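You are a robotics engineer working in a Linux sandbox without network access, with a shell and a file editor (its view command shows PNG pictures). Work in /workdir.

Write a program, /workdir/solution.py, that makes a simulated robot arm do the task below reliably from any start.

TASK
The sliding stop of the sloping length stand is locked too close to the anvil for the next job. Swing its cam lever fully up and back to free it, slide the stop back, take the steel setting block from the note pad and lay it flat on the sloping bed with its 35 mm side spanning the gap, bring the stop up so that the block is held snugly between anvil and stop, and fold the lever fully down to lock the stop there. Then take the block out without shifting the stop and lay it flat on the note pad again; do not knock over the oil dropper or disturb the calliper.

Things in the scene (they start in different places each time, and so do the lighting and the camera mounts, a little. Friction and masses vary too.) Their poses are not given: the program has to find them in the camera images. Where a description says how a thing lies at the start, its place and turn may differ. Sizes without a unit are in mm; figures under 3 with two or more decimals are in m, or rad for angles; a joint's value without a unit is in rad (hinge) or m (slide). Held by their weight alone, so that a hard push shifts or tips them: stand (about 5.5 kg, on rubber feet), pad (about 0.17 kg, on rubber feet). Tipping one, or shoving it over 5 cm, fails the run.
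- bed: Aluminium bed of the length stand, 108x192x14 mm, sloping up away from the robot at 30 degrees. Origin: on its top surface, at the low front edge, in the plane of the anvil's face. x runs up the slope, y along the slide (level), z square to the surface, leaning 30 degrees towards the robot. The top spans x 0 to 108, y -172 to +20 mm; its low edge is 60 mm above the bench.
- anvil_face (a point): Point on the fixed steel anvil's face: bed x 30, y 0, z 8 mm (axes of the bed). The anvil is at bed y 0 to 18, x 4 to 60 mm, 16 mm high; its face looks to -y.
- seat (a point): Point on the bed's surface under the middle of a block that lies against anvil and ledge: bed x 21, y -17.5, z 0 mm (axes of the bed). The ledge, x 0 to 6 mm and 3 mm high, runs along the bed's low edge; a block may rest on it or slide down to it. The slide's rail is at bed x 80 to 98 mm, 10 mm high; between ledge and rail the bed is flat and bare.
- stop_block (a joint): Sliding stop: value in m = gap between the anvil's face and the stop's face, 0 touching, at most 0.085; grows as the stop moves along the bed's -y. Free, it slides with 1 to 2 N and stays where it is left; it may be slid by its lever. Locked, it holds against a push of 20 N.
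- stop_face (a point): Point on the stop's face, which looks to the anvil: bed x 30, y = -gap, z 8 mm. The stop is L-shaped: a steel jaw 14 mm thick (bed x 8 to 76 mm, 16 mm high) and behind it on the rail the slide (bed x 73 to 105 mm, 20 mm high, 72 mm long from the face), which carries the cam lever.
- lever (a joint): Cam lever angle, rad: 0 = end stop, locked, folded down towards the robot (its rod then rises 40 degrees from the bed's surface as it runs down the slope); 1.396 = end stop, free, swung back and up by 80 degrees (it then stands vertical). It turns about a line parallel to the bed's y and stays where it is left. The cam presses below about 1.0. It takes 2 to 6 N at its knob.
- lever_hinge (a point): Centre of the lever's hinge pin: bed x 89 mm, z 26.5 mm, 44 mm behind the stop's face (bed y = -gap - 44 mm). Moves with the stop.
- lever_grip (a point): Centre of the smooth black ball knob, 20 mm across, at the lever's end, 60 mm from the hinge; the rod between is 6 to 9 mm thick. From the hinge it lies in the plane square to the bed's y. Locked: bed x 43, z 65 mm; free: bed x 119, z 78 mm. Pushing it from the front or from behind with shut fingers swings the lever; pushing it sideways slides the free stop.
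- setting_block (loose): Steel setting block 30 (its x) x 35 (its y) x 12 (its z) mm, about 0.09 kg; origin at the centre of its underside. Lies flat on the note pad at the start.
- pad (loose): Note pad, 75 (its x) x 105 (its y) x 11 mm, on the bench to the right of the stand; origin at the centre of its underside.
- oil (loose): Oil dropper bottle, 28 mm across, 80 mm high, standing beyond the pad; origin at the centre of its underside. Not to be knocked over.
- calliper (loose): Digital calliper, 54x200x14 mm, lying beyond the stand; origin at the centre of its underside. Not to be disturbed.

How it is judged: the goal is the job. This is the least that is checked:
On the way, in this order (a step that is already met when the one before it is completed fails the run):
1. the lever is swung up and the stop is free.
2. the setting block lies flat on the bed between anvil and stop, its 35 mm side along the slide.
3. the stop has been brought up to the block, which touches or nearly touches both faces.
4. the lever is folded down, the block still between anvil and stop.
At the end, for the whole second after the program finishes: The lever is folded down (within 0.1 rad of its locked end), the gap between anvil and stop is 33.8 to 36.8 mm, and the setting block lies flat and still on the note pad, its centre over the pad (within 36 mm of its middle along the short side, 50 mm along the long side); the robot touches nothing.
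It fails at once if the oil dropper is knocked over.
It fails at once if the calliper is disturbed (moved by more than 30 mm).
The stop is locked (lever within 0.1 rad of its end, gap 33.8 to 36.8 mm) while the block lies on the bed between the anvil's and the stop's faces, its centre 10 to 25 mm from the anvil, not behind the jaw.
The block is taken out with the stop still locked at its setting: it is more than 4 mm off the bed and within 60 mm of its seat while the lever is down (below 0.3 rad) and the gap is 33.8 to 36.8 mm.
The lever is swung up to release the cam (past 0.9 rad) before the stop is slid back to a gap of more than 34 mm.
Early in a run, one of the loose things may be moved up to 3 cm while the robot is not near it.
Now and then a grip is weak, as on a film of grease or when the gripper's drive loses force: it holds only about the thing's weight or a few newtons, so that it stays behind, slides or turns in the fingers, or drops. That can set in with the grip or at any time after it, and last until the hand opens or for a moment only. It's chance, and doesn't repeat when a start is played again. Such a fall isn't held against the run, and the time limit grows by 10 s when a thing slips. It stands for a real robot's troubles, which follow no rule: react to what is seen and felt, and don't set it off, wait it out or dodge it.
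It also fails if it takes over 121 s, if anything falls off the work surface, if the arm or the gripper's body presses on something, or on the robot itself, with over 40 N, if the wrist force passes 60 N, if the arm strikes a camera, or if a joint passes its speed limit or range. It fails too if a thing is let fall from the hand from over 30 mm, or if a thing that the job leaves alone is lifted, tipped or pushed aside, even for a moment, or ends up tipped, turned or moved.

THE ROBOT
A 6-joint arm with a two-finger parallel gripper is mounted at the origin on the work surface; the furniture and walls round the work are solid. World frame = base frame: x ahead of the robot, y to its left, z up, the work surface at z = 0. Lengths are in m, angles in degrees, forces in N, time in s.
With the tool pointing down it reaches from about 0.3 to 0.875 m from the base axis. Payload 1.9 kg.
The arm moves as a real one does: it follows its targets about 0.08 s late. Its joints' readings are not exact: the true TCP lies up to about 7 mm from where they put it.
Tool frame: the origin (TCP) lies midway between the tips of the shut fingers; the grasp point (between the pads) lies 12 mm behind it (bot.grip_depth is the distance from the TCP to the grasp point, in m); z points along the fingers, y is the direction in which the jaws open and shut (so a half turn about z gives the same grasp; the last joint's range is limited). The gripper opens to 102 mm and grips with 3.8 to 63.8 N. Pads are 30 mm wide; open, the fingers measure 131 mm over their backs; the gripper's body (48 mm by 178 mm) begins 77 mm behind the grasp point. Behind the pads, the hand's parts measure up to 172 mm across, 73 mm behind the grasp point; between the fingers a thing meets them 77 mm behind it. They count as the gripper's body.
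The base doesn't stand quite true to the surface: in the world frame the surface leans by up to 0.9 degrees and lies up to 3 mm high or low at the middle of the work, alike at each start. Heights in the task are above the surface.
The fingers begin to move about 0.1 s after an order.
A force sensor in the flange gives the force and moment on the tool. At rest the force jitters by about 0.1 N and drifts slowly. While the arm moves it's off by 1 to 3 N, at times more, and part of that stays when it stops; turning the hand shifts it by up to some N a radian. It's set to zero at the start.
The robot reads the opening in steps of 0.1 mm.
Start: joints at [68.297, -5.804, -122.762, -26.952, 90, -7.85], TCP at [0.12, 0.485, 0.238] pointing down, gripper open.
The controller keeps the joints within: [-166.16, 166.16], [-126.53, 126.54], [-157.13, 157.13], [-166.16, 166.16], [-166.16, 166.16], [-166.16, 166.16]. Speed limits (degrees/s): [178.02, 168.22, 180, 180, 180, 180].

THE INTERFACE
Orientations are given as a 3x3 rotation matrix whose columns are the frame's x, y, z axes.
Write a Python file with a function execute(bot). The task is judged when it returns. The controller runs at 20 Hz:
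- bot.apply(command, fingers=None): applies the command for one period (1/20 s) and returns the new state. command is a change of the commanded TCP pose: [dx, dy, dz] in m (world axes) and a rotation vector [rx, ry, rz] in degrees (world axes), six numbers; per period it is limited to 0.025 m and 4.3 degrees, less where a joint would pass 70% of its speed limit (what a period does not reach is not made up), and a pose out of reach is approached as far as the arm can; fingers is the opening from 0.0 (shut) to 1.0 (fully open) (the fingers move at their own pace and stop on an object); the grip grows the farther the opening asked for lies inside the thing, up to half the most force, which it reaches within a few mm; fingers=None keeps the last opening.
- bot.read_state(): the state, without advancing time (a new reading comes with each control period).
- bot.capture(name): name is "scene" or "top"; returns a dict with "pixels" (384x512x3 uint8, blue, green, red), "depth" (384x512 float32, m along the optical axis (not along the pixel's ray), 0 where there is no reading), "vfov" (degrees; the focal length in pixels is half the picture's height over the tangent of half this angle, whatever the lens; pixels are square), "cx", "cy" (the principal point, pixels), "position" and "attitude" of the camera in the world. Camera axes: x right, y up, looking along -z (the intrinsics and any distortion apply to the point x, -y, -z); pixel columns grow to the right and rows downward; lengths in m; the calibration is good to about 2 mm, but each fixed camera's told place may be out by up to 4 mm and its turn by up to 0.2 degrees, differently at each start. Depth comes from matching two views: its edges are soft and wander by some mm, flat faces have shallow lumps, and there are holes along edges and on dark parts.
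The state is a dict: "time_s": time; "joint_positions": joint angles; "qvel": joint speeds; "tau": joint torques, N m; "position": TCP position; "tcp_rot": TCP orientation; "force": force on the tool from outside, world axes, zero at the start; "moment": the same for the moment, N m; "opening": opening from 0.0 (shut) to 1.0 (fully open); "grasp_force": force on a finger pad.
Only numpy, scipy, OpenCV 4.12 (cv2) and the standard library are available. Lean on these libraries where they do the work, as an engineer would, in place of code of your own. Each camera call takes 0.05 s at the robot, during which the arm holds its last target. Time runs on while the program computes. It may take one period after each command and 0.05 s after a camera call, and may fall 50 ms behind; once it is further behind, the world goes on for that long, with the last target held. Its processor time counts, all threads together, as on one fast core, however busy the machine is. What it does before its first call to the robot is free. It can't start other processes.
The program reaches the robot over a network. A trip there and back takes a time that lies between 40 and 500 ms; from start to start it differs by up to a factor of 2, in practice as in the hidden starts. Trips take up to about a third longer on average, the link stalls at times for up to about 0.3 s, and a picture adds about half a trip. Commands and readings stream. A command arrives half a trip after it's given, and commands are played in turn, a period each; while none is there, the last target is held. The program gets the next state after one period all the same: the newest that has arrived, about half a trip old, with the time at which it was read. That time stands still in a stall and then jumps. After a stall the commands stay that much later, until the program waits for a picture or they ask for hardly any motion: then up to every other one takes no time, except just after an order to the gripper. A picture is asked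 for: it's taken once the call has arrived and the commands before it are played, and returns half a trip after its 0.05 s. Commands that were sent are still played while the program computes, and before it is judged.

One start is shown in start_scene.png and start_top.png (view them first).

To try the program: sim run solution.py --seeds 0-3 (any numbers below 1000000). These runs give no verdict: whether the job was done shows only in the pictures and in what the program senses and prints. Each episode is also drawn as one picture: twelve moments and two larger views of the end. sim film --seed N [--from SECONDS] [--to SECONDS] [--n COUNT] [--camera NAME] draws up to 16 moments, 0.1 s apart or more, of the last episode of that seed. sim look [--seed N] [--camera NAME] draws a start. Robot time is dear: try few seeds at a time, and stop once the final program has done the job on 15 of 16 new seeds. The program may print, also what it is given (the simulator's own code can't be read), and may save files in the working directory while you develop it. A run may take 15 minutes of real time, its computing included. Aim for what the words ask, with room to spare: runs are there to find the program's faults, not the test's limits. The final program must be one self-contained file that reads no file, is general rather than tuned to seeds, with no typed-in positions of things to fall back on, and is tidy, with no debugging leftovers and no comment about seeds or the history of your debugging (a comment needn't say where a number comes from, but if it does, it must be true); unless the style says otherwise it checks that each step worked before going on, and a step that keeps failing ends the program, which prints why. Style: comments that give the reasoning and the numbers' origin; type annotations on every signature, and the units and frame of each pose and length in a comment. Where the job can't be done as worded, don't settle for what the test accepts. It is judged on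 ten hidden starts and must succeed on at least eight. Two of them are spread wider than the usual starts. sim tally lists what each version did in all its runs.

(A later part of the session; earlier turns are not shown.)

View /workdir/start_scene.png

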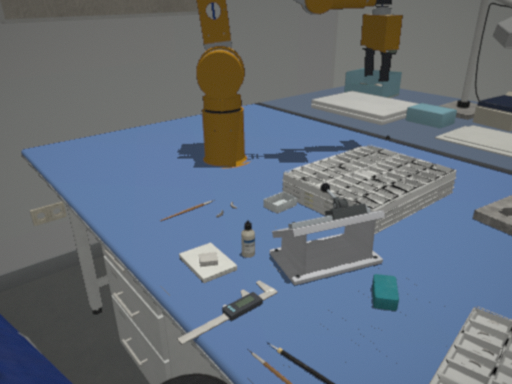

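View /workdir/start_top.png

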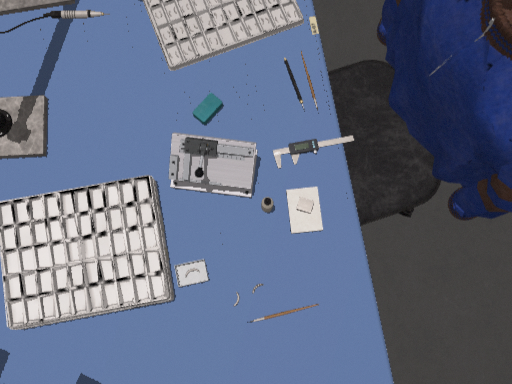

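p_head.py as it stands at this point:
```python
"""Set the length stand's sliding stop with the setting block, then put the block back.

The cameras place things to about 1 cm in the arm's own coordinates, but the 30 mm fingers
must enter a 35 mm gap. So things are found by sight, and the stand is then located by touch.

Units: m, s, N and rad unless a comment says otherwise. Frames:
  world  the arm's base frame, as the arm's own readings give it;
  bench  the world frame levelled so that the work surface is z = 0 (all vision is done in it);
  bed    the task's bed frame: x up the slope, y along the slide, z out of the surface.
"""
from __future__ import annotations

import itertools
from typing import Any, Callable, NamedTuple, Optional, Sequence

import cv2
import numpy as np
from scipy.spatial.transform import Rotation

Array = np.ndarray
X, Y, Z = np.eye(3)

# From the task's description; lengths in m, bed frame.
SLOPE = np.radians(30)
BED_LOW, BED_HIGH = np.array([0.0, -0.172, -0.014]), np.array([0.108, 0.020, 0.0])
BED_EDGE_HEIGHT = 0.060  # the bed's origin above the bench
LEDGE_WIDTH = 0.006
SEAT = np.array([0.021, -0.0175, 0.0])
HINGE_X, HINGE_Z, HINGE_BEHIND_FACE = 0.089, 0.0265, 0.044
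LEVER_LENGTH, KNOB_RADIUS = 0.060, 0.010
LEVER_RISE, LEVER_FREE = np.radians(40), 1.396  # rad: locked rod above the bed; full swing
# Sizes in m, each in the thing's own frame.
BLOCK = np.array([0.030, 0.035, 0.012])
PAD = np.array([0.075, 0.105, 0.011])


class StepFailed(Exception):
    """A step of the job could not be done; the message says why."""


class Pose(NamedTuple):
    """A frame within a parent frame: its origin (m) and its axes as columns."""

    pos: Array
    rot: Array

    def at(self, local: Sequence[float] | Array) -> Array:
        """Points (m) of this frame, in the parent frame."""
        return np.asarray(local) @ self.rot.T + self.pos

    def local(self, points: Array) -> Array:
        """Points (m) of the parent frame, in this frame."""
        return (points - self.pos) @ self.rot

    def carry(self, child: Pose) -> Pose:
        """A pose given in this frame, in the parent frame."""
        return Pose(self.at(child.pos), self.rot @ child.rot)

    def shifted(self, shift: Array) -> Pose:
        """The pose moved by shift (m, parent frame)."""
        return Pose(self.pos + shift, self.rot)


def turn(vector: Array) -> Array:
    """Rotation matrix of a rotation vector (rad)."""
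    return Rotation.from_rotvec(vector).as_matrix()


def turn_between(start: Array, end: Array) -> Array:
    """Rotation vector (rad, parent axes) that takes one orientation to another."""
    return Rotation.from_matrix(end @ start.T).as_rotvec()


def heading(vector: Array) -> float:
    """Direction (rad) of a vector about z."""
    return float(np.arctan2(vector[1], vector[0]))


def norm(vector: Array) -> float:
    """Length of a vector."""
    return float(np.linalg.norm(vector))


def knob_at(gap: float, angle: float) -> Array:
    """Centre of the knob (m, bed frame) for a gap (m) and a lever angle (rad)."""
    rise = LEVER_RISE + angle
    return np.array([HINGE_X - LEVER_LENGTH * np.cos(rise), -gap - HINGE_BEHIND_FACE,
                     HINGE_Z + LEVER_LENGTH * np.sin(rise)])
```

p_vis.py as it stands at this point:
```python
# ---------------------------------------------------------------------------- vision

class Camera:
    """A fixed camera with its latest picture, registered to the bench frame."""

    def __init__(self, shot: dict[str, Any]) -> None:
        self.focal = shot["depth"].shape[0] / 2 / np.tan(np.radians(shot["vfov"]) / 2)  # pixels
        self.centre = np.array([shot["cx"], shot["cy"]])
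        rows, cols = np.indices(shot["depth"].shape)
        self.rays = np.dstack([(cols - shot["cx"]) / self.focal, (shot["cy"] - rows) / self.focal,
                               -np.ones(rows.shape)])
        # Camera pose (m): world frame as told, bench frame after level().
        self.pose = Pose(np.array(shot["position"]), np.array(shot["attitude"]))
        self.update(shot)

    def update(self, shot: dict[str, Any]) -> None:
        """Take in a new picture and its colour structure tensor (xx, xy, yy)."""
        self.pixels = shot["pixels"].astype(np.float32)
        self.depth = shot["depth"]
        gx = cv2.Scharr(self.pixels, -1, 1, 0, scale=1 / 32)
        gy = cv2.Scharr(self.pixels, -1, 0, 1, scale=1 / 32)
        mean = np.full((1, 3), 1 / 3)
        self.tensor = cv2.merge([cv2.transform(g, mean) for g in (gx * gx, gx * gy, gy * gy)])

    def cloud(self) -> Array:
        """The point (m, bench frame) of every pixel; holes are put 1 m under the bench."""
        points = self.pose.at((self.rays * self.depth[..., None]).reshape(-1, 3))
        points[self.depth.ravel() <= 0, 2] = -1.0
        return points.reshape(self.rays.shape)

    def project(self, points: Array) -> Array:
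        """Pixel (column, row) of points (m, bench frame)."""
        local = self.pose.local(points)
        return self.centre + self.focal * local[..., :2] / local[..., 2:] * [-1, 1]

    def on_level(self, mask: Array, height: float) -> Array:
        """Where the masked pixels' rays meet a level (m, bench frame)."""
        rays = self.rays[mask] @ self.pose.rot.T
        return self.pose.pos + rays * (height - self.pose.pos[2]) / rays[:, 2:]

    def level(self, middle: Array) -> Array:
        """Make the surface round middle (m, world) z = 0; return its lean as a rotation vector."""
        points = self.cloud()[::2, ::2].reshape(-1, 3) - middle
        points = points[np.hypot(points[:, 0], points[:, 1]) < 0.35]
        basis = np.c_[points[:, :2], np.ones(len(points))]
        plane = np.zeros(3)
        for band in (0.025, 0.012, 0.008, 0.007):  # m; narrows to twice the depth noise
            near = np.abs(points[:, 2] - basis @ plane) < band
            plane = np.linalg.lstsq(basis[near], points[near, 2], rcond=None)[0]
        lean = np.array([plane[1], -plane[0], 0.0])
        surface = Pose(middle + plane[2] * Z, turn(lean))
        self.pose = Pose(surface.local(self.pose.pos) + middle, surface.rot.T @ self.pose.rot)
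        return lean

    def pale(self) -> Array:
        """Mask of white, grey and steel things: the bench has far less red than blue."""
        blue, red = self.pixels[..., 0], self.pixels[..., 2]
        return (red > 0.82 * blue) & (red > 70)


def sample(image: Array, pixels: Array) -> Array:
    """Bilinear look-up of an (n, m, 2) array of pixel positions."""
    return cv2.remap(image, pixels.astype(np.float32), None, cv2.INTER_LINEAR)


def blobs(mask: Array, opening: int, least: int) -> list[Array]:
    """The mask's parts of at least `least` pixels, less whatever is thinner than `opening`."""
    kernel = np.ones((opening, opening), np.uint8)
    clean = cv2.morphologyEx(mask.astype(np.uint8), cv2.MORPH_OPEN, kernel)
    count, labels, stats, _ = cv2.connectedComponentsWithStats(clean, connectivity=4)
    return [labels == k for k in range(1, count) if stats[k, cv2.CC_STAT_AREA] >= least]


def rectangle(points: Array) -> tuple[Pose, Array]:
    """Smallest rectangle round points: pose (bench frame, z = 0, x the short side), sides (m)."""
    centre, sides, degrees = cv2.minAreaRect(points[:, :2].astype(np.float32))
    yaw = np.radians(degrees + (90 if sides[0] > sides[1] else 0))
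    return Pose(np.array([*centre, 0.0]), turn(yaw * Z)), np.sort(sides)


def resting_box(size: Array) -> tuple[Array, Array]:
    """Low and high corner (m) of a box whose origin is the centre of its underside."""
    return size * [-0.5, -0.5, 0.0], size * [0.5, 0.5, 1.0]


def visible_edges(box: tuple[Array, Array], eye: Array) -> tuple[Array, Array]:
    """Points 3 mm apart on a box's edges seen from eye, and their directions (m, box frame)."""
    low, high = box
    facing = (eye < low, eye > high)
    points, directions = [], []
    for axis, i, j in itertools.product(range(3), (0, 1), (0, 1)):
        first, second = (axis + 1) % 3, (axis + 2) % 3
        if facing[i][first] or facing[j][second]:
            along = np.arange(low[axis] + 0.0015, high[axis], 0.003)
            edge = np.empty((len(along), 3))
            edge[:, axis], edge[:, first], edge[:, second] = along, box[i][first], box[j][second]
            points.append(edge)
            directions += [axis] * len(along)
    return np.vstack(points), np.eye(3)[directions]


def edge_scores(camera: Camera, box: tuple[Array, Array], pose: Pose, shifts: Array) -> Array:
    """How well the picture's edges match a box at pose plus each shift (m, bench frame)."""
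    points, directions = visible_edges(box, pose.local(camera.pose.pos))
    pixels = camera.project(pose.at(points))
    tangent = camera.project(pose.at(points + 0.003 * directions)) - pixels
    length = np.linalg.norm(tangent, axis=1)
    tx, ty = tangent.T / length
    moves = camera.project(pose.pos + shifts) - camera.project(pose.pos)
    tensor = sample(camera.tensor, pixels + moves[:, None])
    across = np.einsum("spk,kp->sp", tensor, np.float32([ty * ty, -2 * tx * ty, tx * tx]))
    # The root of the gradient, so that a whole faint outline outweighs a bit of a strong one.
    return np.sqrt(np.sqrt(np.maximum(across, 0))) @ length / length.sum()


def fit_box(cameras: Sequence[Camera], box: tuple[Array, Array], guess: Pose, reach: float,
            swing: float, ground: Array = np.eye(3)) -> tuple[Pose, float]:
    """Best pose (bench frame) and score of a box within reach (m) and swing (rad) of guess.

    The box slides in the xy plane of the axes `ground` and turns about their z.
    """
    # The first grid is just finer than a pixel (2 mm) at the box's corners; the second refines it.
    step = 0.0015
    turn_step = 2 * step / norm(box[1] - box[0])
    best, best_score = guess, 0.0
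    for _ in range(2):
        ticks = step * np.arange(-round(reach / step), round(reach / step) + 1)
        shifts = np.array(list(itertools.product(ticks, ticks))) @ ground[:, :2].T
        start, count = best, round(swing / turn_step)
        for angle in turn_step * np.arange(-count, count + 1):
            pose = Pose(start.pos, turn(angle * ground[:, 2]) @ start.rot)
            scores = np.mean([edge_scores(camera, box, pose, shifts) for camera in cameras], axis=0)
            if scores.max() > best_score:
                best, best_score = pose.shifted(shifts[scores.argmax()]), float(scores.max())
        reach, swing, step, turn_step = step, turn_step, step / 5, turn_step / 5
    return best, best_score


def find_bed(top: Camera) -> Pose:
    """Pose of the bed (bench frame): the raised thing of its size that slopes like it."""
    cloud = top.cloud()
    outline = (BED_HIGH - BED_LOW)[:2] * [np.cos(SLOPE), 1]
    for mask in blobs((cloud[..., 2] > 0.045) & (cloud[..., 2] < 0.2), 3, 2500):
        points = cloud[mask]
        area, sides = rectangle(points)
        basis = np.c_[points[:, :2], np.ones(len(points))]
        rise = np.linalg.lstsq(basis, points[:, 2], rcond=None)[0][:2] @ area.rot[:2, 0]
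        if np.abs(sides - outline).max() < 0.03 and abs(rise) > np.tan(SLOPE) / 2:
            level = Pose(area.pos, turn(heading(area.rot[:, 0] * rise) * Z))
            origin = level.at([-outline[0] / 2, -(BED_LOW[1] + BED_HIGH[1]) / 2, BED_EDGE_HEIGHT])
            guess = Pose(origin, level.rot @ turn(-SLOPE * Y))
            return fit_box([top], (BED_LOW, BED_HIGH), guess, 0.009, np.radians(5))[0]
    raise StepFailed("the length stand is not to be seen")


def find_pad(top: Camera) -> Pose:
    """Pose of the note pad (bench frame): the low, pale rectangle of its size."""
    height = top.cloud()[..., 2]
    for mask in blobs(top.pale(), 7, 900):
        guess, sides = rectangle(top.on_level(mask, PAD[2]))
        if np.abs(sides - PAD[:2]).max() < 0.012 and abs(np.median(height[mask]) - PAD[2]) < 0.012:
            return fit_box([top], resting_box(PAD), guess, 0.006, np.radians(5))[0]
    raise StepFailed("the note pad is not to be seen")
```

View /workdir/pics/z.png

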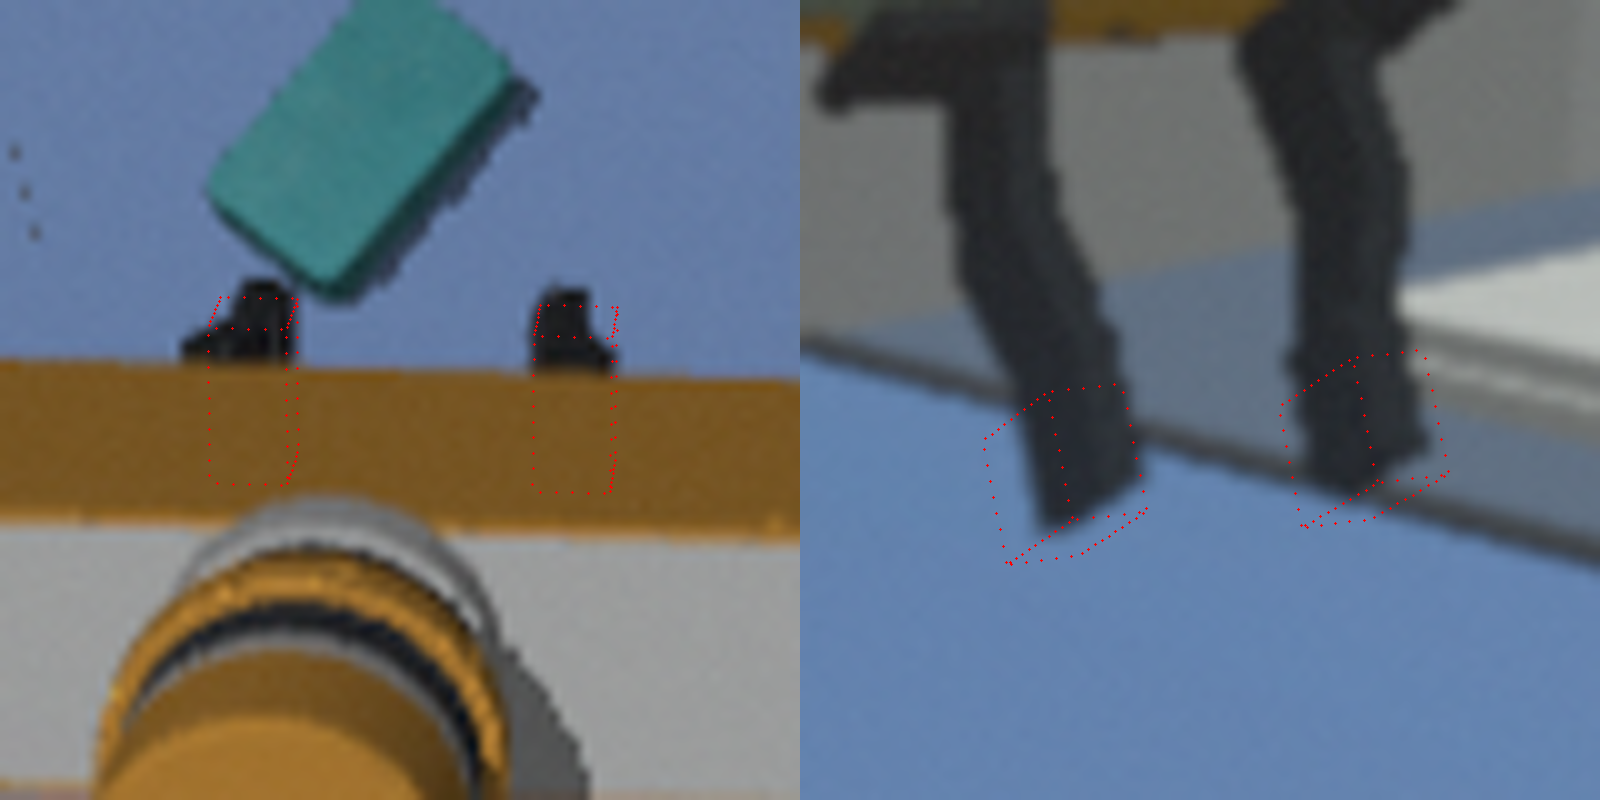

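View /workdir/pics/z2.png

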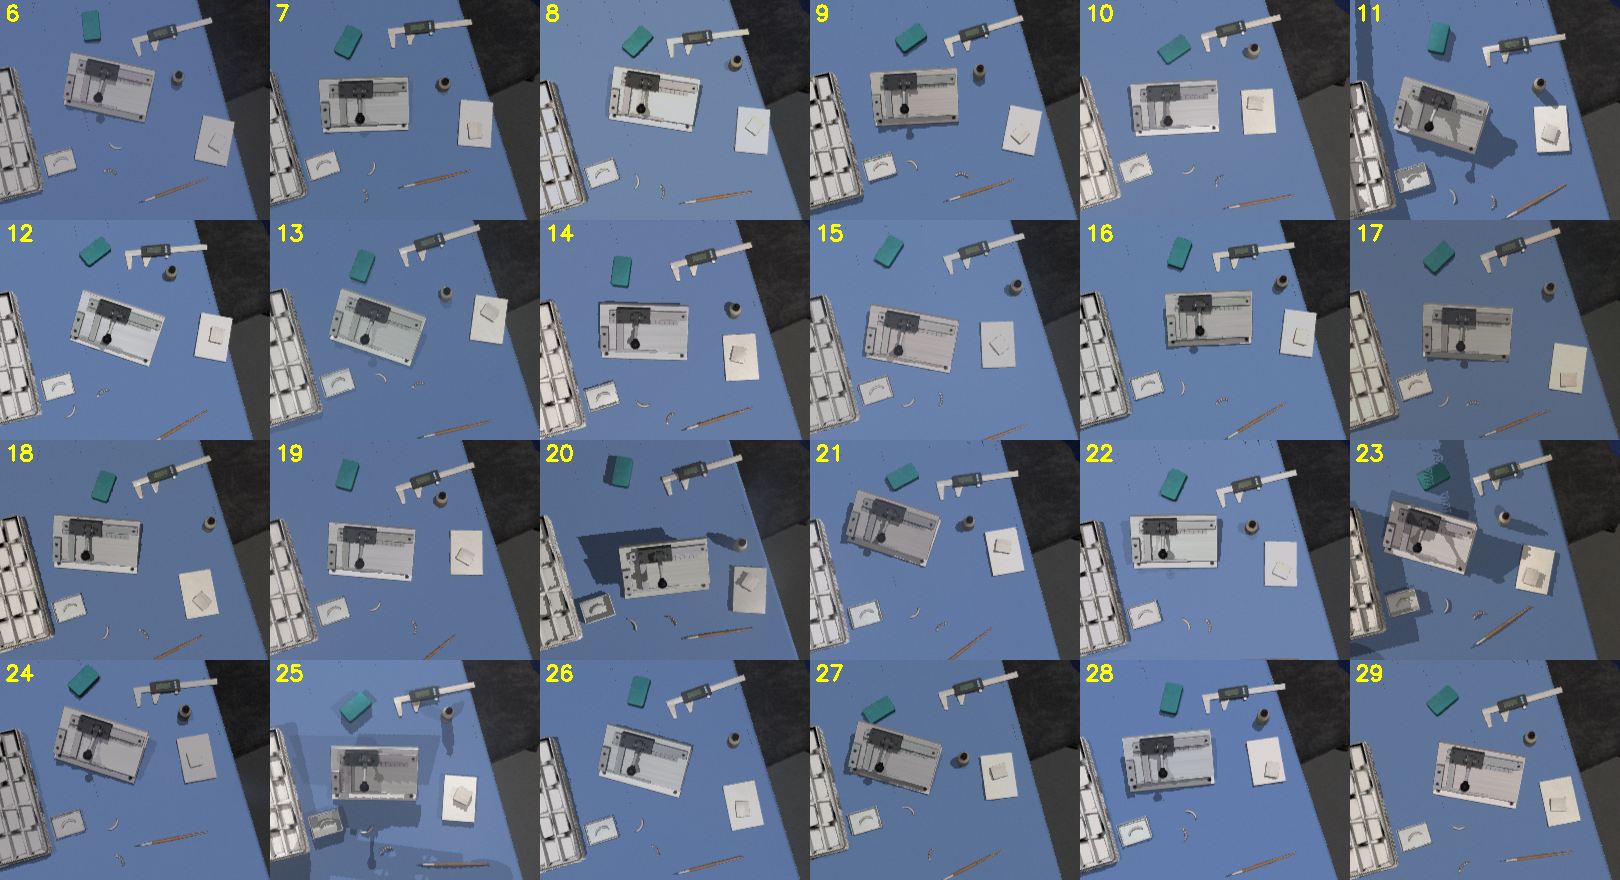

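```bash
cd /workdir; cat > p_vis2.py <<'E'
def outline_scores(camera: Camera, pixels: Array, normals: Array) -> Array:
    """How well each row of outline pixels, with its outward normals, bounds a black thing."""
    light = camera.pixels.max(axis=2)
    outside, inside, deep = (sample(light, pixels + k * normals) for k in (0.75, -0.75, -2.0))
    return np.sqrt(np.maximum(outside - inside, 0) / (deep + 10)).mean(axis=1)


def knob_outlines(camera: Camera, centres: Array) -> tuple[Array, Array]:
    """Outline pixels and their normals for a knob at each of centres (m, bench frame)."""
    angles = np.linspace(0, 2 * np.pi, 24, endpoint=False)
    normals = np.c_[np.cos(angles), np.sin(angles)]
    radii = camera.focal * KNOB_RADIUS / -camera.pose.local(centres)[:, 2]
    return camera.project(centres)[:, None] + radii[:, None, None] * normals, normals


def fingertip_outline(camera: Camera, hand: Pose) -> tuple[Array, Array]:
    """Outline pixels and their normals for the shut fingertips of a hand (bench frame)."""
    corners = np.array(list(itertools.product((-0.5, 0.5), (-0.5, 0.5), (-1, 0)))) * FINGERTIPS
    pixels = camera.project(hand.at(corners))
    hull = cv2.convexHull(pixels.astype(np.float32), returnPoints=False).ravel()
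    points, normals = [], []
    for i, j in zip(hull, np.roll(hull, -1)):
        if corners[i, 2] == 0 or corners[j, 2] == 0:  # at the other end the fingers go on
            side = pixels[j] - pixels[i]
            for share in np.arange(0.5, norm(side), 0.5) / norm(side):
                points.append(pixels[i] + share * side)
                normals.append(np.array([side[1], -side[0]]) / norm(side))
    return np.array(points), np.array(normals)


def sighting(camera: Camera, point: Array, outline: tuple[Array, Array], name: str) -> Array:
    """Shift across the view (m, bench frame) from point to where its black outline is seen."""
    shift = np.zeros(2)
    for ticks in (np.arange(-9, 9.1, 0.5), np.arange(-0.5, 0.51, 0.1)):  # pixels; 9 is about 18 mm
        shifts = shift + np.array(list(itertools.product(ticks, ticks)))
        scores = outline_scores(camera, outline[0] + shifts[:, None], outline[1])
        shift = shifts[scores.argmax()]
    print("DBG sight", name, shift, scores.max())
    if scores.max() < MIN_OUTLINE_SCORE:
        raise StepFailed(f"{name} cannot be made out")
    return camera.pose.rot[:, :2] @ (shift * [-1, 1]) * camera.pose.local(point)[2] / camera.focal


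def find_lever(cameras: Sequence[Camera], bed: Pose, angles: Array) -> tuple[float, float]:
    """Gap (m) and lever angle (rad, one of angles) that put the knob where it is seen."""
    states = list(itertools.product(np.arange(0, 0.086, 0.0005), angles))
    centres = bed.at([knob_at(*state) for state in states])
    scores = np.mean([outline_scores(c, *knob_outlines(c, centres)) for c in cameras], axis=0)
    print("DBG lever", np.array(states[scores.argmax()]), scores.max())
    if scores.max() < MIN_OUTLINE_SCORE:
        raise StepFailed("the lever's knob cannot be made out")
    return states[scores.argmax()]


def stand_points(gap: float, angle: float) -> Array:
    """Points (m, bed frame) over the tops of the stand's parts, for a gap (m) and angle (rad)."""
    x, y, z = knob_at(gap, angle)
    tops = [(0.0, 0.108, -0.172, 0.020, 0.003),  # x from, x to, y from, y to, z: bed with ledge
            (0.080, 0.098, -0.172, 0.020, 0.010),  # rail
            (0.004, 0.060, 0.0, 0.018, 0.016),  # anvil
            (0.008, 0.076, -gap - 0.014, -gap, 0.016),  # jaw
            (0.073, 0.105, -gap - 0.072, -gap, 0.036),  # slide with cam
            (x - KNOB_RADIUS, x + KNOB_RADIUS, y - KNOB_RADIUS, y + KNOB_RADIUS, z + KNOB_RADIUS)]
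    return np.vstack([np.mgrid[x0:x1:15j, y0:y1:25j, top:top:1j].reshape(3, -1).T
                      for x0, x1, y0, y1, top in tops])


# ---------------------------------------------------------------------------- motion

def hand_clearance(hand: Pose, obstacles: Array) -> float:
    """Least distance (m) from the hand, opened for the block, to points in its parent frame."""
    local = hand.local(obstacles)
    local[:, :2] = np.abs(local[:, :2])
    # Half sizes in x and y, and the lowest z (m, tool frame), of the fingers and of the body.
    parts = ([0.015, BLOCK_OPENING / 2 + 0.0145, 0.0], [0.024, 0.089, -0.085])
    return min(float((local - part).max(axis=1).min()) for part in parts)


class Arm:
    """Motion and touch over the delayed link. Poses are of the TCP, in m, world frame."""

    def __init__(self, bot: Any) -> None:
        self.bot = bot
        self.state = bot.read_state()
        self.target = self.pose
        self.bias = np.zeros(3)  # N, world axes: the sensor's reading with nothing touched

    @property
    def pose(self) -> Pose:
        """The latest measured pose."""
        return Pose(np.array(self.state["position"]), np.array(self.state["tcp_rot"]))

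    @property
    def force(self) -> Array:
        """Force on the hand (N, world axes) since it last came to rest in free space."""
        return self.state["force"] - self.bias

    @property
    def width(self) -> float:
        """Measured opening (m)."""
        return self.state["opening"] * MAX_OPENING

    def step(self, target: Pose, width: Optional[float] = None) -> None:
        """Command a pose, and an opening (m) if given, for one period."""
        change = np.r_[target.pos - self.target.pos,
                       np.degrees(turn_between(self.target.rot, target.rot))]
        self.state = self.bot.apply(change, None if width is None else width / MAX_OPENING)
        self.target = target

    def settle(self) -> Array:
        """Wait until the readings show every command played out; return the mean force (N)."""
        sent = self.state["time_s"]
        seen = [self.state]
        while seen[-1]["time_s"] < sent + 3 * LAG:
            self.step(self.target)
            if self.state["time_s"] > seen[-1]["time_s"]:  # a stalled link repeats its reading
                seen.append(self.state)
            recent = [np.r_[s["position"], s["opening"] * MAX_OPENING] for s in seen[-3:]]
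            if seen[-1]["time_s"] > sent + LAG and np.ptp(recent, axis=0).max() < 0.00025:
                break
        return np.mean([s["force"] for s in seen[-3:]], axis=0) - self.bias

    def jaws(self, width: float) -> Array:
        """Order an opening (m) and wait for it; return the force (N, world axes) after it."""
        self.step(self.target, width)
        self.step(self.target)  # the fingers start later than the arm does
        return self.settle()

    def move(self, *legs: tuple[Pose, float], width: Optional[float] = None) -> None:
        """Pass through (pose, speed in m/s) legs with rounded corners, ordering an opening (m)."""
        poses, times = [self.target], [0.0]
        for pose, speed in legs:
            times.append(times[-1] + max(norm(pose.pos - poses[-1].pos) / speed, PERIOD,
                                         norm(turn_between(poses[-1].rot, pose.rot)) / TURN_RATE))
            poses.append(pose)
        # Smoothing the increments eases each start, corner and stop, after which the arm would ring.
        ticks = np.minimum(np.arange(0, times[-1] + PERIOD, PERIOD), times[-1])
        places = interp1d(times, [pose.pos for pose in poses], axis=0)(ticks)
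        turns = Slerp(times, Rotation.from_matrix([pose.rot for pose in poses]))(ticks)
        quaternions = turns.as_quat()
        flips = np.sign(np.sum(quaternions[1:] * quaternions[:-1], axis=1))
        quaternions[1:] *= np.cumprod(flips)[:, None]
        path = np.c_[places, quaternions]
        window = np.hanning(13 if max(speed for _, speed in legs) > SLOW else 7)[1:-1, None]
        for row in path[0] + np.cumsum(convolve(np.diff(path, axis=0), window / window.sum()), 0):
            self.step(Pose(row[:3], Rotation.from_quat(row[3:]).as_matrix()), width)
            width = None

    def arrive(self, *legs: tuple[Pose, float], width: Optional[float] = None) -> None:
        """Move to a pose in free space, make up what the controller left out, zero the force."""
        goal = legs[-1][0]
        for _ in range(3):
            self.move(*legs, width=width)
            self.bias = self.bias + self.settle()
            self.target = self.pose
            if (norm(goal.pos - self.pose.pos) < 0.0015
                    and norm(turn_between(goal.rot, self.pose.rot)) < 0.02):
                return
            print("DBG residual", goal.pos - self.pose.pos, self.state["joint_positions"])
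            legs = ((goal, SLOW),)
        raise StepFailed(f"the arm cannot reach {goal.pos.round(3)}")

    def nudge(self, shift: Array) -> None:
        """Move the target slowly by shift (m, world frame)."""
        self.move((self.target.shifted(shift), SLOW))

    def feel(self, direction: Array, reach: float, force: float = TOUCH) -> Optional[Pose]:
        """From rest, creep up to reach (m) along direction until resisted by force (N).

        Returns the pose of the contact, or None. The target never leads the latest reading by
        more than LEAD, which bounds the force however late the readings are.
        """
        start, origin, advance = self.target, self.pose.pos, 0.0
        deadline = self.state["time_s"] + 2 * LAG * (reach / LEAD + 2)
        while self.state["time_s"] < deadline:
            travelled = float((self.pose.pos - origin) @ direction)
            if -self.force @ direction > force:
                contact = self.pose
                self.step(start.shifted(travelled * direction))
                return contact
            if travelled > reach:
                return None
            advance = min(advance + CREEP * PERIOD, travelled + LEAD)
            self.step(start.shifted(advance * direction))
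        raise StepFailed("the arm neither advances nor feels a contact")

    def centre(self, axis: Array, force: Array) -> None:
        """Give way along axis, starting from force (N), until the hand no longer pushes."""
        for _ in range(4):
            if abs(force @ axis) < TOUCH:
                return
            self.nudge(axis * (force @ axis) / STIFFNESS)
            force = self.settle()


E
cat > p_job.py <<'E'
# ---------------------------------------------------------------------------- the job

class Job:
    """The task as steps, each of which is checked by a fresh look at the bench."""

    def __init__(self, bot: Any) -> None:
        self.bot, self.arm = bot, Arm(bot)
        self.top, self.side = Camera(bot.capture("top")), Camera(bot.capture("scene"))
        axis = self.top.pose.rot[:, 2]
        middle = self.top.pose.pos - axis * self.top.pose.pos[2] / axis[2]  # m, world
        lean = turn((self.top.level(middle) + self.side.level(middle)) / 2)
        self.bench = Pose(middle - lean @ middle, lean)  # the bench frame in the world frame
        self.pale_at_start = cv2.dilate(self.top.pale().astype(np.uint8), None) > 0
        # What was last seen: poses in the bench frame, the gap in m, the lever's angle in rad.
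        self.bed, self.pad = find_bed(self.top), find_pad(self.top)
        self.gap, self.angle = find_lever([self.top], self.bed, np.zeros(1))
        self.block: Optional[Pose] = None
        print("DBG bed", self.bed.pos, np.degrees(heading(self.bed.rot[:, 0])), "pad", self.pad.pos)

    # ---- places (world frame)

    @property
    def stand(self) -> Pose:
        """Stand frame: on the bench under the bed's origin, with the bed's y, and z up."""
        return self.bench.carry(Pose(self.bed.pos * [1, 1, 0], self.bed.rot @ turn(SLOPE * Y)))

    @property
    def slope(self) -> Pose:
        """The bed frame."""
        return self.bench.carry(self.bed)

    def aloft(self, pose: Pose, height: float) -> Pose:
        """The pose moved to a height (m) above the bench."""
        return pose.shifted(self.bench.rot[:, 2] * (height - self.bench.local(pose.pos)[2]))

    def over_to(self, goal: Pose) -> list[tuple[Pose, float]]:
        """Legs up, over everything and down to goal, in an arc that keeps off the arm's base."""
        start, end = self.aloft(self.arm.target, CLEAR_HEIGHT), self.aloft(goal, CLEAR_HEIGHT)
        sweep, spin = heading(end.pos) - heading(start.pos), turn_between(start.rot, end.rot)
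        unswept = turn(-sweep * Z) @ end.pos
        arc = [Pose(turn(t * sweep * Z) @ (start.pos + t * (unswept - start.pos)),
                    turn(t * spin) @ start.rot) for t in np.linspace(0, 1, 7)]
        return [(pose, FAST) for pose in arc] + [(goal, CARRY)]

    def way_in(self, hand: Pose) -> list[Pose]:
        """Poses from upright in front of the stand to just above a hand pose on the bed.

        The hand tilts only over the bed: nearer the base the elbow cannot fold enough for it.
        """
        x, y, _ = self.slope.local(hand.pos)
        across = self.slope.rot[:, 1]
        return [Pose(self.stand.at([LANE_X, y, CARRY_HEIGHT]), turn(SLOPE * across) @ hand.rot),
                Pose(self.slope.at([x + 0.010, y, 0.046]), turn(SLOPE / 2 * across) @ hand.rot),
                Pose(self.slope.at([x + 0.003, y, 0.027]), hand.rot)]  # block 6 mm over the anvil

    def round_corner(self, start: Pose, end: Pose) -> list[tuple[Pose, float]]:
        """Legs at carrying height from over start to over end, round the stand's right corner."""
        start, end = self.aloft(start, CARRY_HEIGHT), self.aloft(end, CARRY_HEIGHT)
        first, last = self.stand.local(start.pos), self.stand.local(end.pos)
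        poses = [start, end]
        if (first[1] - LANE_Y) * (last[1] - LANE_Y) < 0:
            share = (LANE_Y - first[1]) / (last[1] - first[1])
            rot = turn(share * turn_between(start.rot, end.rot)) @ start.rot
            poses.insert(1, Pose(self.stand.at([LANE_X, LANE_Y, CARRY_HEIGHT]), rot))
        return [(pose, CARRY) for pose in poses]

    # ---- looking

    def capture(self) -> None:
        """Take a new picture with each camera."""
        self.top.update(self.bot.capture("top"))
        self.side.update(self.bot.capture("scene"))

    def side_at_stand(self) -> Camera:
        """The side camera, shifted so that it agrees with the top camera at the stand."""
        return self.side.shifted(self.side_shift)

    def calibrate(self) -> None:
        """Show the fingertips to both cameras and shift the bench frame to match the arm."""
        knob = self.bed.at(knob_at(self.gap, 0.0))
        knob = knob + sighting(self.top, knob, knob_outlines(self.top, knob[None]), "the knob")
        self.side_shift = -sighting(self.side, knob, knob_outlines(self.side, knob[None]), "the knob")
        # Over the bed's bare end, tilted until the gripper's body no longer hides the tips.
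        shown = self.stand.carry(Pose(np.array([0.06, -0.135, 0.17]), turn(-0.7 * Y) @ DOWN))
        self.arm.arrive(*self.over_to(Pose(shown.pos, self.stand.rot @ DOWN))[:-1], (shown, SLOW),
                        width=0.0)
        self.capture()
        hand = Pose(self.bench.local(self.arm.pose.pos), self.bench.rot.T @ self.arm.pose.rot)
        rows, values = [], []
        for camera in (self.top, self.side_at_stand()):
            ray = (hand.pos - camera.pose.pos) / norm(hand.pos - camera.pose.pos)
            rows.append(np.eye(3) - np.outer(ray, ray))  # a camera tells nothing along its ray
            outline = fingertip_outline(camera, hand)
            values.append(rows[-1] @ sighting(camera, hand.pos, outline, "the fingertips"))
        error, misfit = np.linalg.lstsq(np.vstack(rows), np.hstack(values), rcond=None)[:2]
        print("DBG calib", error, np.sqrt(misfit))
        if np.sqrt(misfit[0]) > 0.004:
            raise StepFailed("the cameras disagree about the fingertips")
        self.bench = self.bench.shifted(-self.bench.rot @ error)

    def survey(self) -> None:
        """Take the hand out of both views, to the stand's left, and see how things lie."""
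        self.arm.arrive(*self.over_to(self.stand.carry(Pose(LOOKOUT, DOWN))))
        self.capture()
        self.gap, self.angle = find_lever([self.top, self.side_at_stand()], self.bed,
                                          np.linspace(0, LEVER_FREE, 57))
        self.pad = fit_box([self.top], resting_box(PAD), self.pad, 0.036, 0.0)[0]
        self.pad = fit_box([self.top], resting_box(PAD), self.pad, 0.009, 0.5)[0]
        self.block = self.find_block()

    def find_block(self) -> Optional[Pose]:
        """Pose of the block (bench frame): on the bench, on the pad or in the gap; else None."""
        box = resting_box(BLOCK)
        fresh = self.top.pale() & ~self.pale_at_start & (np.abs(self.top.cloud()[..., 2]) < 0.04)
        spots = self.pad.local(self.top.on_level(fresh, PAD[2]))
        fresh[fresh] = (np.abs(spots[:, :2]) > PAD[:2] / 2 + 0.003).any(axis=1)
        for mask in blobs(fresh, 4, 50):  # the whole block covers about 200 pixels
            guess = rectangle(self.top.on_level(mask, BLOCK[2]))[0]
            pose, score = fit_box([self.top], box, guess, 0.012, np.pi / 2)
            print("DBG bench", self.stand.local(self.bench.at(pose.pos)), score)
            if score > MIN_BLOCK_SCORE:
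                return pose
        side = self.side.shifted(
            self.pad.pos - fit_box([self.side], resting_box(PAD), self.pad, 0.018, 0.0)[0].pos)
        pose, score = fit_box([self.top, side], box, self.pad.shifted(PAD[2] * Z), 0.039, np.pi / 2,
                              self.pad.rot)
        print("DBG onpad", self.pad.local(pose.pos), score)
        if score > MIN_BLOCK_SCORE:
            return pose
        guess = Pose(self.bed.at([SEAT[0] + 0.006, -self.gap / 2, 0.0]), self.bed.rot)
        pose, score = fit_box([self.top], box, guess, 0.009, 0.4, self.bed.rot)
        print("DBG ingap", self.bed.local(pose.pos), turn_between(self.bed.rot, pose.rot)[2], score)
        return pose

    def block_in_gap(self) -> bool:
        """Whether the block was last seen on the bed."""
        return self.block is not None and self.block.pos[2] > BED_EDGE_HEIGHT

    def block_on_pad(self) -> bool:
        """Whether the block was last seen lying well within the pad."""
        return self.block is not None and bool(
            (np.abs(self.pad.local(self.block.pos)[:2]) < PAD[:2] / 2 - 0.010).all())

    # ---- the lever

    def grip_knob(self) -> None:
        """Pinch the knob from above, jaws along the hinge so that it can turn between the pads."""
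        up, across = self.stand.rot[:, 2], self.stand.rot[:, 1]
        hand = Pose(self.slope.at(knob_at(self.gap, self.angle)) - self.bot.grip_depth * up,
                    self.stand.rot @ DOWN)
        self.arm.arrive(*self.over_to(hand)[:-1], (hand.shifted(0.035 * up), CARRY), (hand, SLOW),
                        width=KNOB_OPENING)
        # Centre on the knob before squeezing: a locked stop does not give way to the fingers.
        self.arm.centre(across, self.arm.jaws(2 * KNOB_RADIUS + 0.0005))
        self.arm.centre(across, self.arm.jaws(2 * KNOB_RADIUS - KNOB_SQUEEZE))
        print("DBG knob", (self.arm.pose.pos - hand.pos) @ self.stand.rot, self.arm.width, self.arm.state["grasp_force"])
        if not self.holds_knob():
            raise StepFailed("the fingers missed the knob")

    def holds_knob(self) -> bool:
        """Whether the knob is keeping the fingers apart."""
        return self.arm.width > 2 * KNOB_RADIUS - KNOB_SQUEEZE + 0.0004

    def swing(self, goal: float, push: float = 0.0) -> None:
        """Swing the held lever to the end stop at goal (rad).

        While the cam is open, the stop is pressed towards the anvil with push (N).
        """
        arm, axes = self.arm, self.slope.rot
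        hinge = arm.target.shifted(-axes @ knob_at(0.0, self.angle))
        count = int(max(abs(goal - self.angle) / SWING_RATE, 0.3) / PERIOD)
        give = np.zeros(3)  # m, bed frame: yields to forces that do not turn the lever
        for share in (1 - np.cos(np.linspace(0, np.pi, count))) / 2:
            angle = self.angle + share * (goal - self.angle)
            arm.step(hinge.shifted(axes @ (knob_at(0.0, angle) + give)))
            rod = ((arm.pose.pos - hinge.pos) @ axes - [HINGE_X, 0, HINGE_Z]) * [1, 0, 1]
            rod /= norm(rod)
            force = arm.force @ axes + (push if angle > CAM_OPEN else 0.0) * Y
            give += (force @ rod * rod + force[1] * Y) / STIFFNESS * PERIOD / (2 * LAG)
        force = arm.settle()
        rise = LEVER_RISE + goal
        onward = axes @ [np.sin(rise), 0, np.cos(rise)] * (1 if goal > 0 else -1)
        print("DBG swing", give, force @ axes, force @ onward, arm.width)
        p0 = arm.pose.pos  # DBG
        if not self.holds_knob() or arm.feel(onward, 0.006, END_STOP) is None:
            raise StepFailed("the knob slipped before the lever reached its end stop")
        print("DBG end stop after", (arm.pose.pos - p0) @ onward)
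        self.angle = goal

    def open_stop(self) -> None:
        """Swing the lever fully up and slide the stop back."""
        self.grip_knob()
        self.swing(LEVER_FREE)
        self.arm.nudge(self.slope.rot[:, 1] * (self.gap - OPEN_GAP))
        self.arm.jaws(KNOB_OPENING)

    def lock_stop(self) -> None:
        """Slide the stop up until the block is felt against the anvil, and fold the lever down."""
        arm, across = self.arm, self.slope.rot[:, 1]
        self.grip_knob()
        if self.angle < LEVER_FREE - LEVER_TOLERANCE:
            self.swing(LEVER_FREE)
        self.angle = LEVER_FREE
        arm.move((arm.target.shifted(across * (self.gap - BLOCK[1] - 0.003)), SLOW / 3))
        arm.settle()
        contact = arm.feel(across, 0.007, SNUG)
        if contact is None:
            raise StepFailed("the stop did not meet the block")
        excess = knob_at(BLOCK[1], 0.0)[1] - self.slope.local(contact.pos)[1]
        print("DBG snug", excess)
        if abs(excess) > 0.003:
            raise StepFailed(f"the stop met something {excess * 1000:.1f} mm from its setting")
        self.swing(0.0, TOUCH)
        arm.centre(across, arm.settle())
        # The block now fixes the knob's y, which places the gap better than the cameras can.
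        error = self.slope.local(arm.pose.pos)[1] - knob_at(BLOCK[1], 0.0)[1]
        print("DBG y error", error)
        self.bench = self.bench.shifted(across * error)
        arm.jaws(KNOB_OPENING)

    # ---- the block

    def choose_grip(self, block: Pose) -> Array:
        """Hand orientation (block's axes) for a block (world frame) that lies off the stand.

        Upright across the 30 mm side is wanted; the others are for a block too near something.
        """
        seen = self.top.cloud().reshape(-1, 3)
        seen = self.bench.at(seen[(seen[:, 2] > 0.045) & (seen[:, 2] < 0.09)])  # oil dropper, tray
        obstacles = np.vstack([seen, self.slope.at(stand_points(self.gap, self.angle))])
        for lean, yaw in itertools.product((0.0, 0.35, -0.35), (np.pi / 2, 0.0)):
            if (block.rot @ turn(yaw * Z))[:, 0] @ self.stand.rot[:, 0] < 0:
                yaw += np.pi  # the same grip, with the last joint nearer mid-range
            grip = turn(yaw * Z) @ turn(lean * Y) @ DOWN
            print("DBG clearance", hand_clearance(block.carry(Pose(TIP_HEIGHT * Z, grip)), obstacles))
            if hand_clearance(block.carry(Pose(TIP_HEIGHT * Z, grip)), obstacles) > 0.006:
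                return grip
        raise StepFailed("the block lies where the hand has no room to grip it")

    def pick(self) -> Pose:
        """Grip the block and lift it clear; return the hand's pose in the block's frame (m)."""
        if self.block is None:
            raise StepFailed("the block is not to be seen")
        arm, block = self.arm, self.bench.carry(self.block)
        up, in_gap = block.rot[:, 2], self.block_in_gap()
        grip = turn(-np.pi / 2 * Z) @ DOWN if in_gap else self.choose_grip(block)
        corner = abs(grip[2, 0]) * FINGERTIPS[0] / 2  # m: a leaning tip reaches below the TCP
        hover = block.carry(Pose((BLOCK[2] + HOVER + corner) * Z, grip))
        if in_gap:
            _, gate, above = self.way_in(hover)
            upright = Pose(gate.pos, self.way_in(hover)[0].rot)
            arm.arrive(*self.over_to(upright)[:-1], (gate, CARRY), (above, TILTING), (hover, SLOW),
                       width=PROBE_OPENING)
        else:
            arm.arrive(*self.over_to(hover.shifted(0.015 * up)), (hover, SLOW), width=PROBE_OPENING)
        # The block's top, found by touch, sets the depth of the grip.
        top = arm.feel(-up, HOVER + 0.008)
        if top is None:
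            raise StepFailed("the block's top was not felt")
        print("DBG top", block.local(top.pos))
        arm.nudge(0.001 * up)
        arm.jaws(BLOCK_OPENING)
        if arm.feel(-up, 0.002) is not None:
            raise StepFailed("something is in the fingers' way")
        arm.move((Pose(top.pos - (BLOCK[2] - TIP_HEIGHT) * up, hover.rot), SLOW))
        arm.centre(hover.rot[:, 1], arm.jaws(BLOCK[0] - BLOCK_SQUEEZE))
        print("DBG grip", arm.width, arm.state["grasp_force"], arm.force @ block.rot)
        across = int(np.argmin(np.abs(BLOCK[:2] - arm.width)))
        if abs(BLOCK[across] - arm.width) > 0.002:
            raise StepFailed(f"the fingers closed to {arm.width * 1000:.1f} mm, not on the block")
        if abs(grip[across, 1]) < 0.5:  # the opening tells the sides apart better than sight does
            grip = turn(np.pi / 2 * Z) @ grip
        arm.nudge((0.027 - TIP_HEIGHT) * up)
        arm.settle()
        self.check_held()
        return Pose((TIP_HEIGHT + corner) * Z, grip)

    def check_held(self) -> None:
        """Fail unless the block is keeping the fingers apart."""
        if self.arm.width < BLOCK[0] - 0.002:
            raise StepFailed("the block slipped from the fingers")

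    def aim(self, place: Pose, grip: Pose) -> Pose:
        """Hand pose that lays the held block at place (world frame), with the least turning."""
        hands = [place.carry(Pose(grip.pos, turn(yaw * Z) @ grip.rot)) for yaw in (0.0, np.pi)]
        return min(hands, key=lambda hand: norm(turn_between(self.arm.target.rot, hand.rot)))

    def set_down(self, hand: Pose, up: Array) -> None:
        """From HOVER above a hand pose, lower the block along -up until it lands, and let go."""
        self.check_held()
        contact = self.arm.feel(-up, HOVER + 0.006)
        self.check_held()
        if contact is None:
            raise StepFailed("the block did not land")
        print("DBG land", (contact.pos - hand.pos) @ up)
        self.arm.jaws(self.arm.width + 0.012)

    def lay_on_pad(self, grip: Pose, legs: Sequence[tuple[Pose, float]] = ()) -> None:
        """Carry the block, first along legs, to the pad's middle and lay it flat."""
        # With its 30 mm side along the stand's x, the hand's long body lies beside the stand.
        hand = self.aim(Pose(self.bench.at(self.pad.at(PAD[2] * Z)), self.stand.rot), grip)
        up = self.stand.rot[:, 2]
        start = legs[-1][0] if legs else self.arm.target
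        self.arm.arrive(*legs, *self.round_corner(start, hand), (hand.shifted(0.02 * up), CARRY),
                        (hand.shifted(HOVER * up), SLOW))
        self.set_down(hand, up)

    def insert_block(self) -> None:
        """Lay the block in the open gap, just above the ledge and clear of both faces."""
        grip = self.pick()
        if abs(grip.rot[0, 1] * grip.rot[2, 2]) < 0.99:  # only an upright 30 mm grip fits the gap
            self.lay_on_pad(grip)
            return
        place = self.slope.carry(Pose(np.array([SEAT[0] + 0.003, SEAT[1] - 0.007, 0.0]), np.eye(3)))
        hand, up = self.aim(place, grip), place.rot[:, 2]
        lane, gate, above = self.way_in(hand)
        self.arm.arrive(*self.round_corner(self.arm.target, lane), (gate, CARRY / 2), (above, TILTING))
        self.check_held()
        self.arm.arrive((hand.shifted(HOVER * up), SLOW))
        self.set_down(hand, up)

    def return_block(self) -> None:
        """Take the block out of the gap, or from where it fell, and lay it on the pad."""
        grip = self.pick()
        legs = []
        if self.block_in_gap():
            lane, gate, _ = self.way_in(self.arm.target)
            legs = [(gate, TILTING), (lane, CARRY / 2)]
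        self.lay_on_pad(grip, legs)

    # ---- sequence

    def withdraw(self) -> None:
        """Let go of anything held and back the fingers out; over the bed, end upright."""
        arm = self.arm
        if arm.state["grasp_force"] > 0:
            arm.jaws(arm.width + 0.012)
        if arm.target.rot[:, 2] @ self.slope.rot[:, 2] < -0.995:
            lane, gate, above = self.way_in(arm.target)
            arm.move((above, SLOW), (gate, TILTING), (Pose(gate.pos + 0.05 * Z, lane.rot), CARRY / 2))
        else:
            arm.move((arm.target.shifted(0.025 * Z), CARRY))

    def achieve(self, aim: str, action: Callable[[], None], done: Callable[[], bool]) -> None:
        """Do action and look, until done holds; give up after ATTEMPTS tries."""
        for _ in range(ATTEMPTS):
            try:
                action()
                trouble = None
            except StepFailed as failure:
                trouble = str(failure)
            self.withdraw()
            self.survey()
            if trouble is None and done():
                print(f"{self.arm.state['time_s']:.1f} s: done: {aim}")
                return
            trouble = trouble or "the cameras do not show it done"
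            print(f"{self.arm.state['time_s']:.1f} s: not yet: {aim}: {trouble}")
        raise StepFailed(f"could not {aim}: {trouble}")

    def run(self) -> None:
        """The whole job."""
        self.calibrate()
        self.achieve("free the stop and slide it back", self.open_stop,
                     lambda: self.angle > LEVER_FREE - LEVER_TOLERANCE and self.gap > OPEN_GAP - 0.003)
        self.achieve("lay the block in the gap", self.insert_block, self.block_in_gap)
        self.achieve("lock the stop against the block", self.lock_stop,
                     lambda: self.angle < LEVER_TOLERANCE and abs(self.gap - BLOCK[1]) < 0.002)
        self.achieve("lay the block on the pad", self.return_block, self.block_on_pad)


def execute(bot: Any) -> None:
    """Do the job, or print why it had to stop."""
    try:
        Job(bot).run()
    except StepFailed as failure:
        print(f"Stopped: {failure}")
E
python3 - <<'E'
h=open('p_head.py').read()
h=h.replace("import itertools\n","import copy\nimport itertools\n").replace("from scipy.spatial.transform import Rotation","from scipy.interpolate import interp1d\nfrom scipy.signal import convolve\nfrom scipy.spatial.transform import Rotation, Slerp")
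h=h.replace("LEDGE_WIDTH = 0.006\n","")
h=h.replace("So things are found by sight, and the stand is then located by touch.","So the fingertips are first shown to both cameras, which ties sight\nto the arm, and every contact is then made by touch. Each step is checked by a fresh look.")
h=h.replace("""0.011])

""","""0.011])
CAM_OPEN = 1.0  # rad: above this the stop is free
LEVER_TOLERANCE = 0.09  # rad: just inside the 0.1 that the task allows

# The robot.
PERIOD = 0.05  # s
MAX_OPENING = 0.102  # m
FINGERTIPS = np.array([0.030, 0.018, 0.020])  # m, tool frame: the shut tips, as seen in pictures
DOWN = np.diag([1.0, -1.0, -1.0])  # tool axes pointing down a frame's z, jaws along its y
LAG = 0.5  # s from a command until its effect is read (0.45 measured)
STIFFNESS = 16000.0  # N/m, measured by pressing on the bed
FAST, CARRY, SLOW, CREEP = 0.35, 0.2, 0.06, 0.004  # m/s
TILTING = 0.04  # m/s on the short leg that tilts the hand, where the folded arm's joints run fast
TURN_RATE = 1.2  # rad/s: 80% of what a period allows
SWING_RATE = 0.55  # rad/s, the lever's mean rate
LEAD = 0.0012  # m: times STIFFNESS, a touch stays under 20 N
TOUCH = 3.0  # N: well over the 1 N by which the sensor wanders in slow motion
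SNUG = 6.0  # N: well over the 2 N that slide the free stop
END_STOP = 9.0  # N: well over the 6 N that turn the lever

# Choices, in m.
KNOB_OPENING, BLOCK_OPENING = 0.046, 0.048
PROBE_OPENING = 0.002  # both tips land on the block's top, and do not touch each other
KNOB_SQUEEZE = 0.002  # a light grip, so that the knob slips before the stand is shoved
BLOCK_SQUEEZE = 0.006  # the full grip
TIP_HEIGHT = 0.0045  # tips above the held block's underside: 1.5 mm over the ledge
HOVER = 0.007  # where touch takes over: covers the error of sight, or a block that has slid
OPEN_GAP = 0.053  # room either side of the block as it goes in
CLEAR_HEIGHT = 0.235  # above the bench; the upright knob reaches 0.197
CARRY_HEIGHT = 0.115  # above the bench; the oil dropper is 0.08 high
LANE_X, LANE_Y = -0.05, -0.215  # stand frame: the block travels in front of and right of the stand
LOOKOUT = np.array([0.0, 0.12, CLEAR_HEIGHT])  # stand frame: the hand hides nothing from here

MIN_OUTLINE_SCORE = 0.4
MIN_BLOCK_SCORE = 3.3
ATTEMPTS = 4

""",1)
open('p_head.py','w').write(h)
v=open('p_vis.py').read()
v=v.replace('''    def cloud(self)''','''    def shifted(self, shift: Array) -> Camera:
        """The same picture, taken to be from a place moved by shift (m, bench frame)."""
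        other = copy.copy(self)
        other.pose = self.pose.shifted(shift)
        return other

    def cloud(self)''')
open('p_vis.py','w').write(v)
E
cat p_head.py p_vis.py p_vis2.py p_job.py > work.py
cat > devtail.py <<'E'

import pickle
np.set_printoptions(precision=4,suppress=True,linewidth=200)
_execute=execute
class Rec:
    def __init__(s,b): s.b=b;s.grip_depth=b.grip_depth;s.log=[];s.shots=[]
    def read_state(s): return s.b.read_state()
    def apply(s,c,f=None):
        st=s.b.apply(c,f);s.log.append((c,f,st));return st
    def capture(s,n):
        c=s.b.capture(n);s.shots.append((n,len(s.log),c));return c
def execute(bot):
    r=Rec(bot)
    try:_execute(r)
    finally:
        n='data/r%d.pkl'%int(r.shots[0][2]['position'][0]*1e6);pickle.dump((r.log,r.shots),open(n,'wb'))
        Q=np.array([l[2]['joint_positions'] for l in r.log]);print(n,'q3min',Q[:,2].min().round(),'q6',Q[:,5].min().round(),Q[:,5].max().round())
E
cat work.py devtail.py > dev.py; sim run dev.py --seeds 0
```

```text
seed 0: ran (44.18 s, 2.38 s of it while the program computed)
  peaks (forces smoothed over 0.04 s; joint_speed as a share of its limit): {'wrist_N': 12.68, 'joint_speed': 0.7}
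  printed:
    DBG lever [0.0195 0.    ] 0.70594215
    DBG bed [0.4906 0.0152 0.06  ] -1.4139898660565045 pad [ 0.5136 -0.2975  0.    ]
    DBG sight the knob [-0.3 -2.3] 1.7810308
    DBG sight the knob [-0.4 -0.9] 0.7609108
    DBG residual [-0.0003 -0.     -0.0019] [ -25.6066   33.218  -139.883  -120.472   104.7455  -19.3488]
    DBG sight the fingertips [ 0.4 -2.9] 0.94675285
    DBG sight the fingertips [ 1.3 -1.5] 0.98352623
    DBG calib [ 0.0054 -0.0002  0.005 ] [0.0009]
    DBG residual [-0.0034  0.004   0.0008] [ -13.7477    8.6729 -133.5881  -53.7811   89.8163  -12.3076]
    DBG residual [ 0.0002  0.0021 -0.0004] [ -13.2882    7.8722 -132.5207  -50.0669   89.1281  -11.7801]
    DBG residual [ 0.0001  0.0016 -0.0004] [ -13.2446    7.8725 -132.4853  -49.9854   89.1524  -11.7401]
    DBG residual [-0.0003 -0.0031  0.0007] [   8.2741   -2.8732 -121.6269  -28.172    90.0525    9.569 ]
    DBG lever [0.0365 0.2991] 0.8669169
    DBG onpad [ 0.0027 -0.0027  0.011 ] 4.220313439692925
    16.0 s: not yet: free the stop and slide it back: the arm cannot reach [ 0.49  -0.047  0.122]
    DBG knob [-0.0002 -0.0002 -0.0002] 0.017962043938799528 0.05236186261754483
    DBG lever [0.0365 0.2991] 0.8739637
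    DBG onpad [ 0.0027 -0.0027  0.011 ] 4.2286799199881155
    24.9 s: not yet: free the stop and slide it back: the fingers missed the knob
    DBG knob [-0.0001  0.0006  0.    ] 0.017962043938799528 0.0
    DBG lever [0.0365 0.2991] 0.87718904
    DBG onpad [ 0.0027 -0.0024  0.011 ] 4.208487616084489
    33.0 s: not yet: free the stop and slide it back: the fingers missed the knob
    DBG knob [0.0002 0.0009 0.0007] 0.017962043938799528 0.0
    DBG lever [0.0365 0.2991] 0.873931
    DBG onpad [ 0.0027 -0.0027  0.011 ] 4.22596231248996
    41.1 s: not yet: free the stop and slide it back: the fingers missed the knob
    Stopped: could not free the stop and slide it back: the fingers missed the knob
    data/r338873.pkl q3min -141.0 q6 -20.0 10.0
seed 0 drawn, picture: /workdir/pics/film_8_0.png
1 run
```

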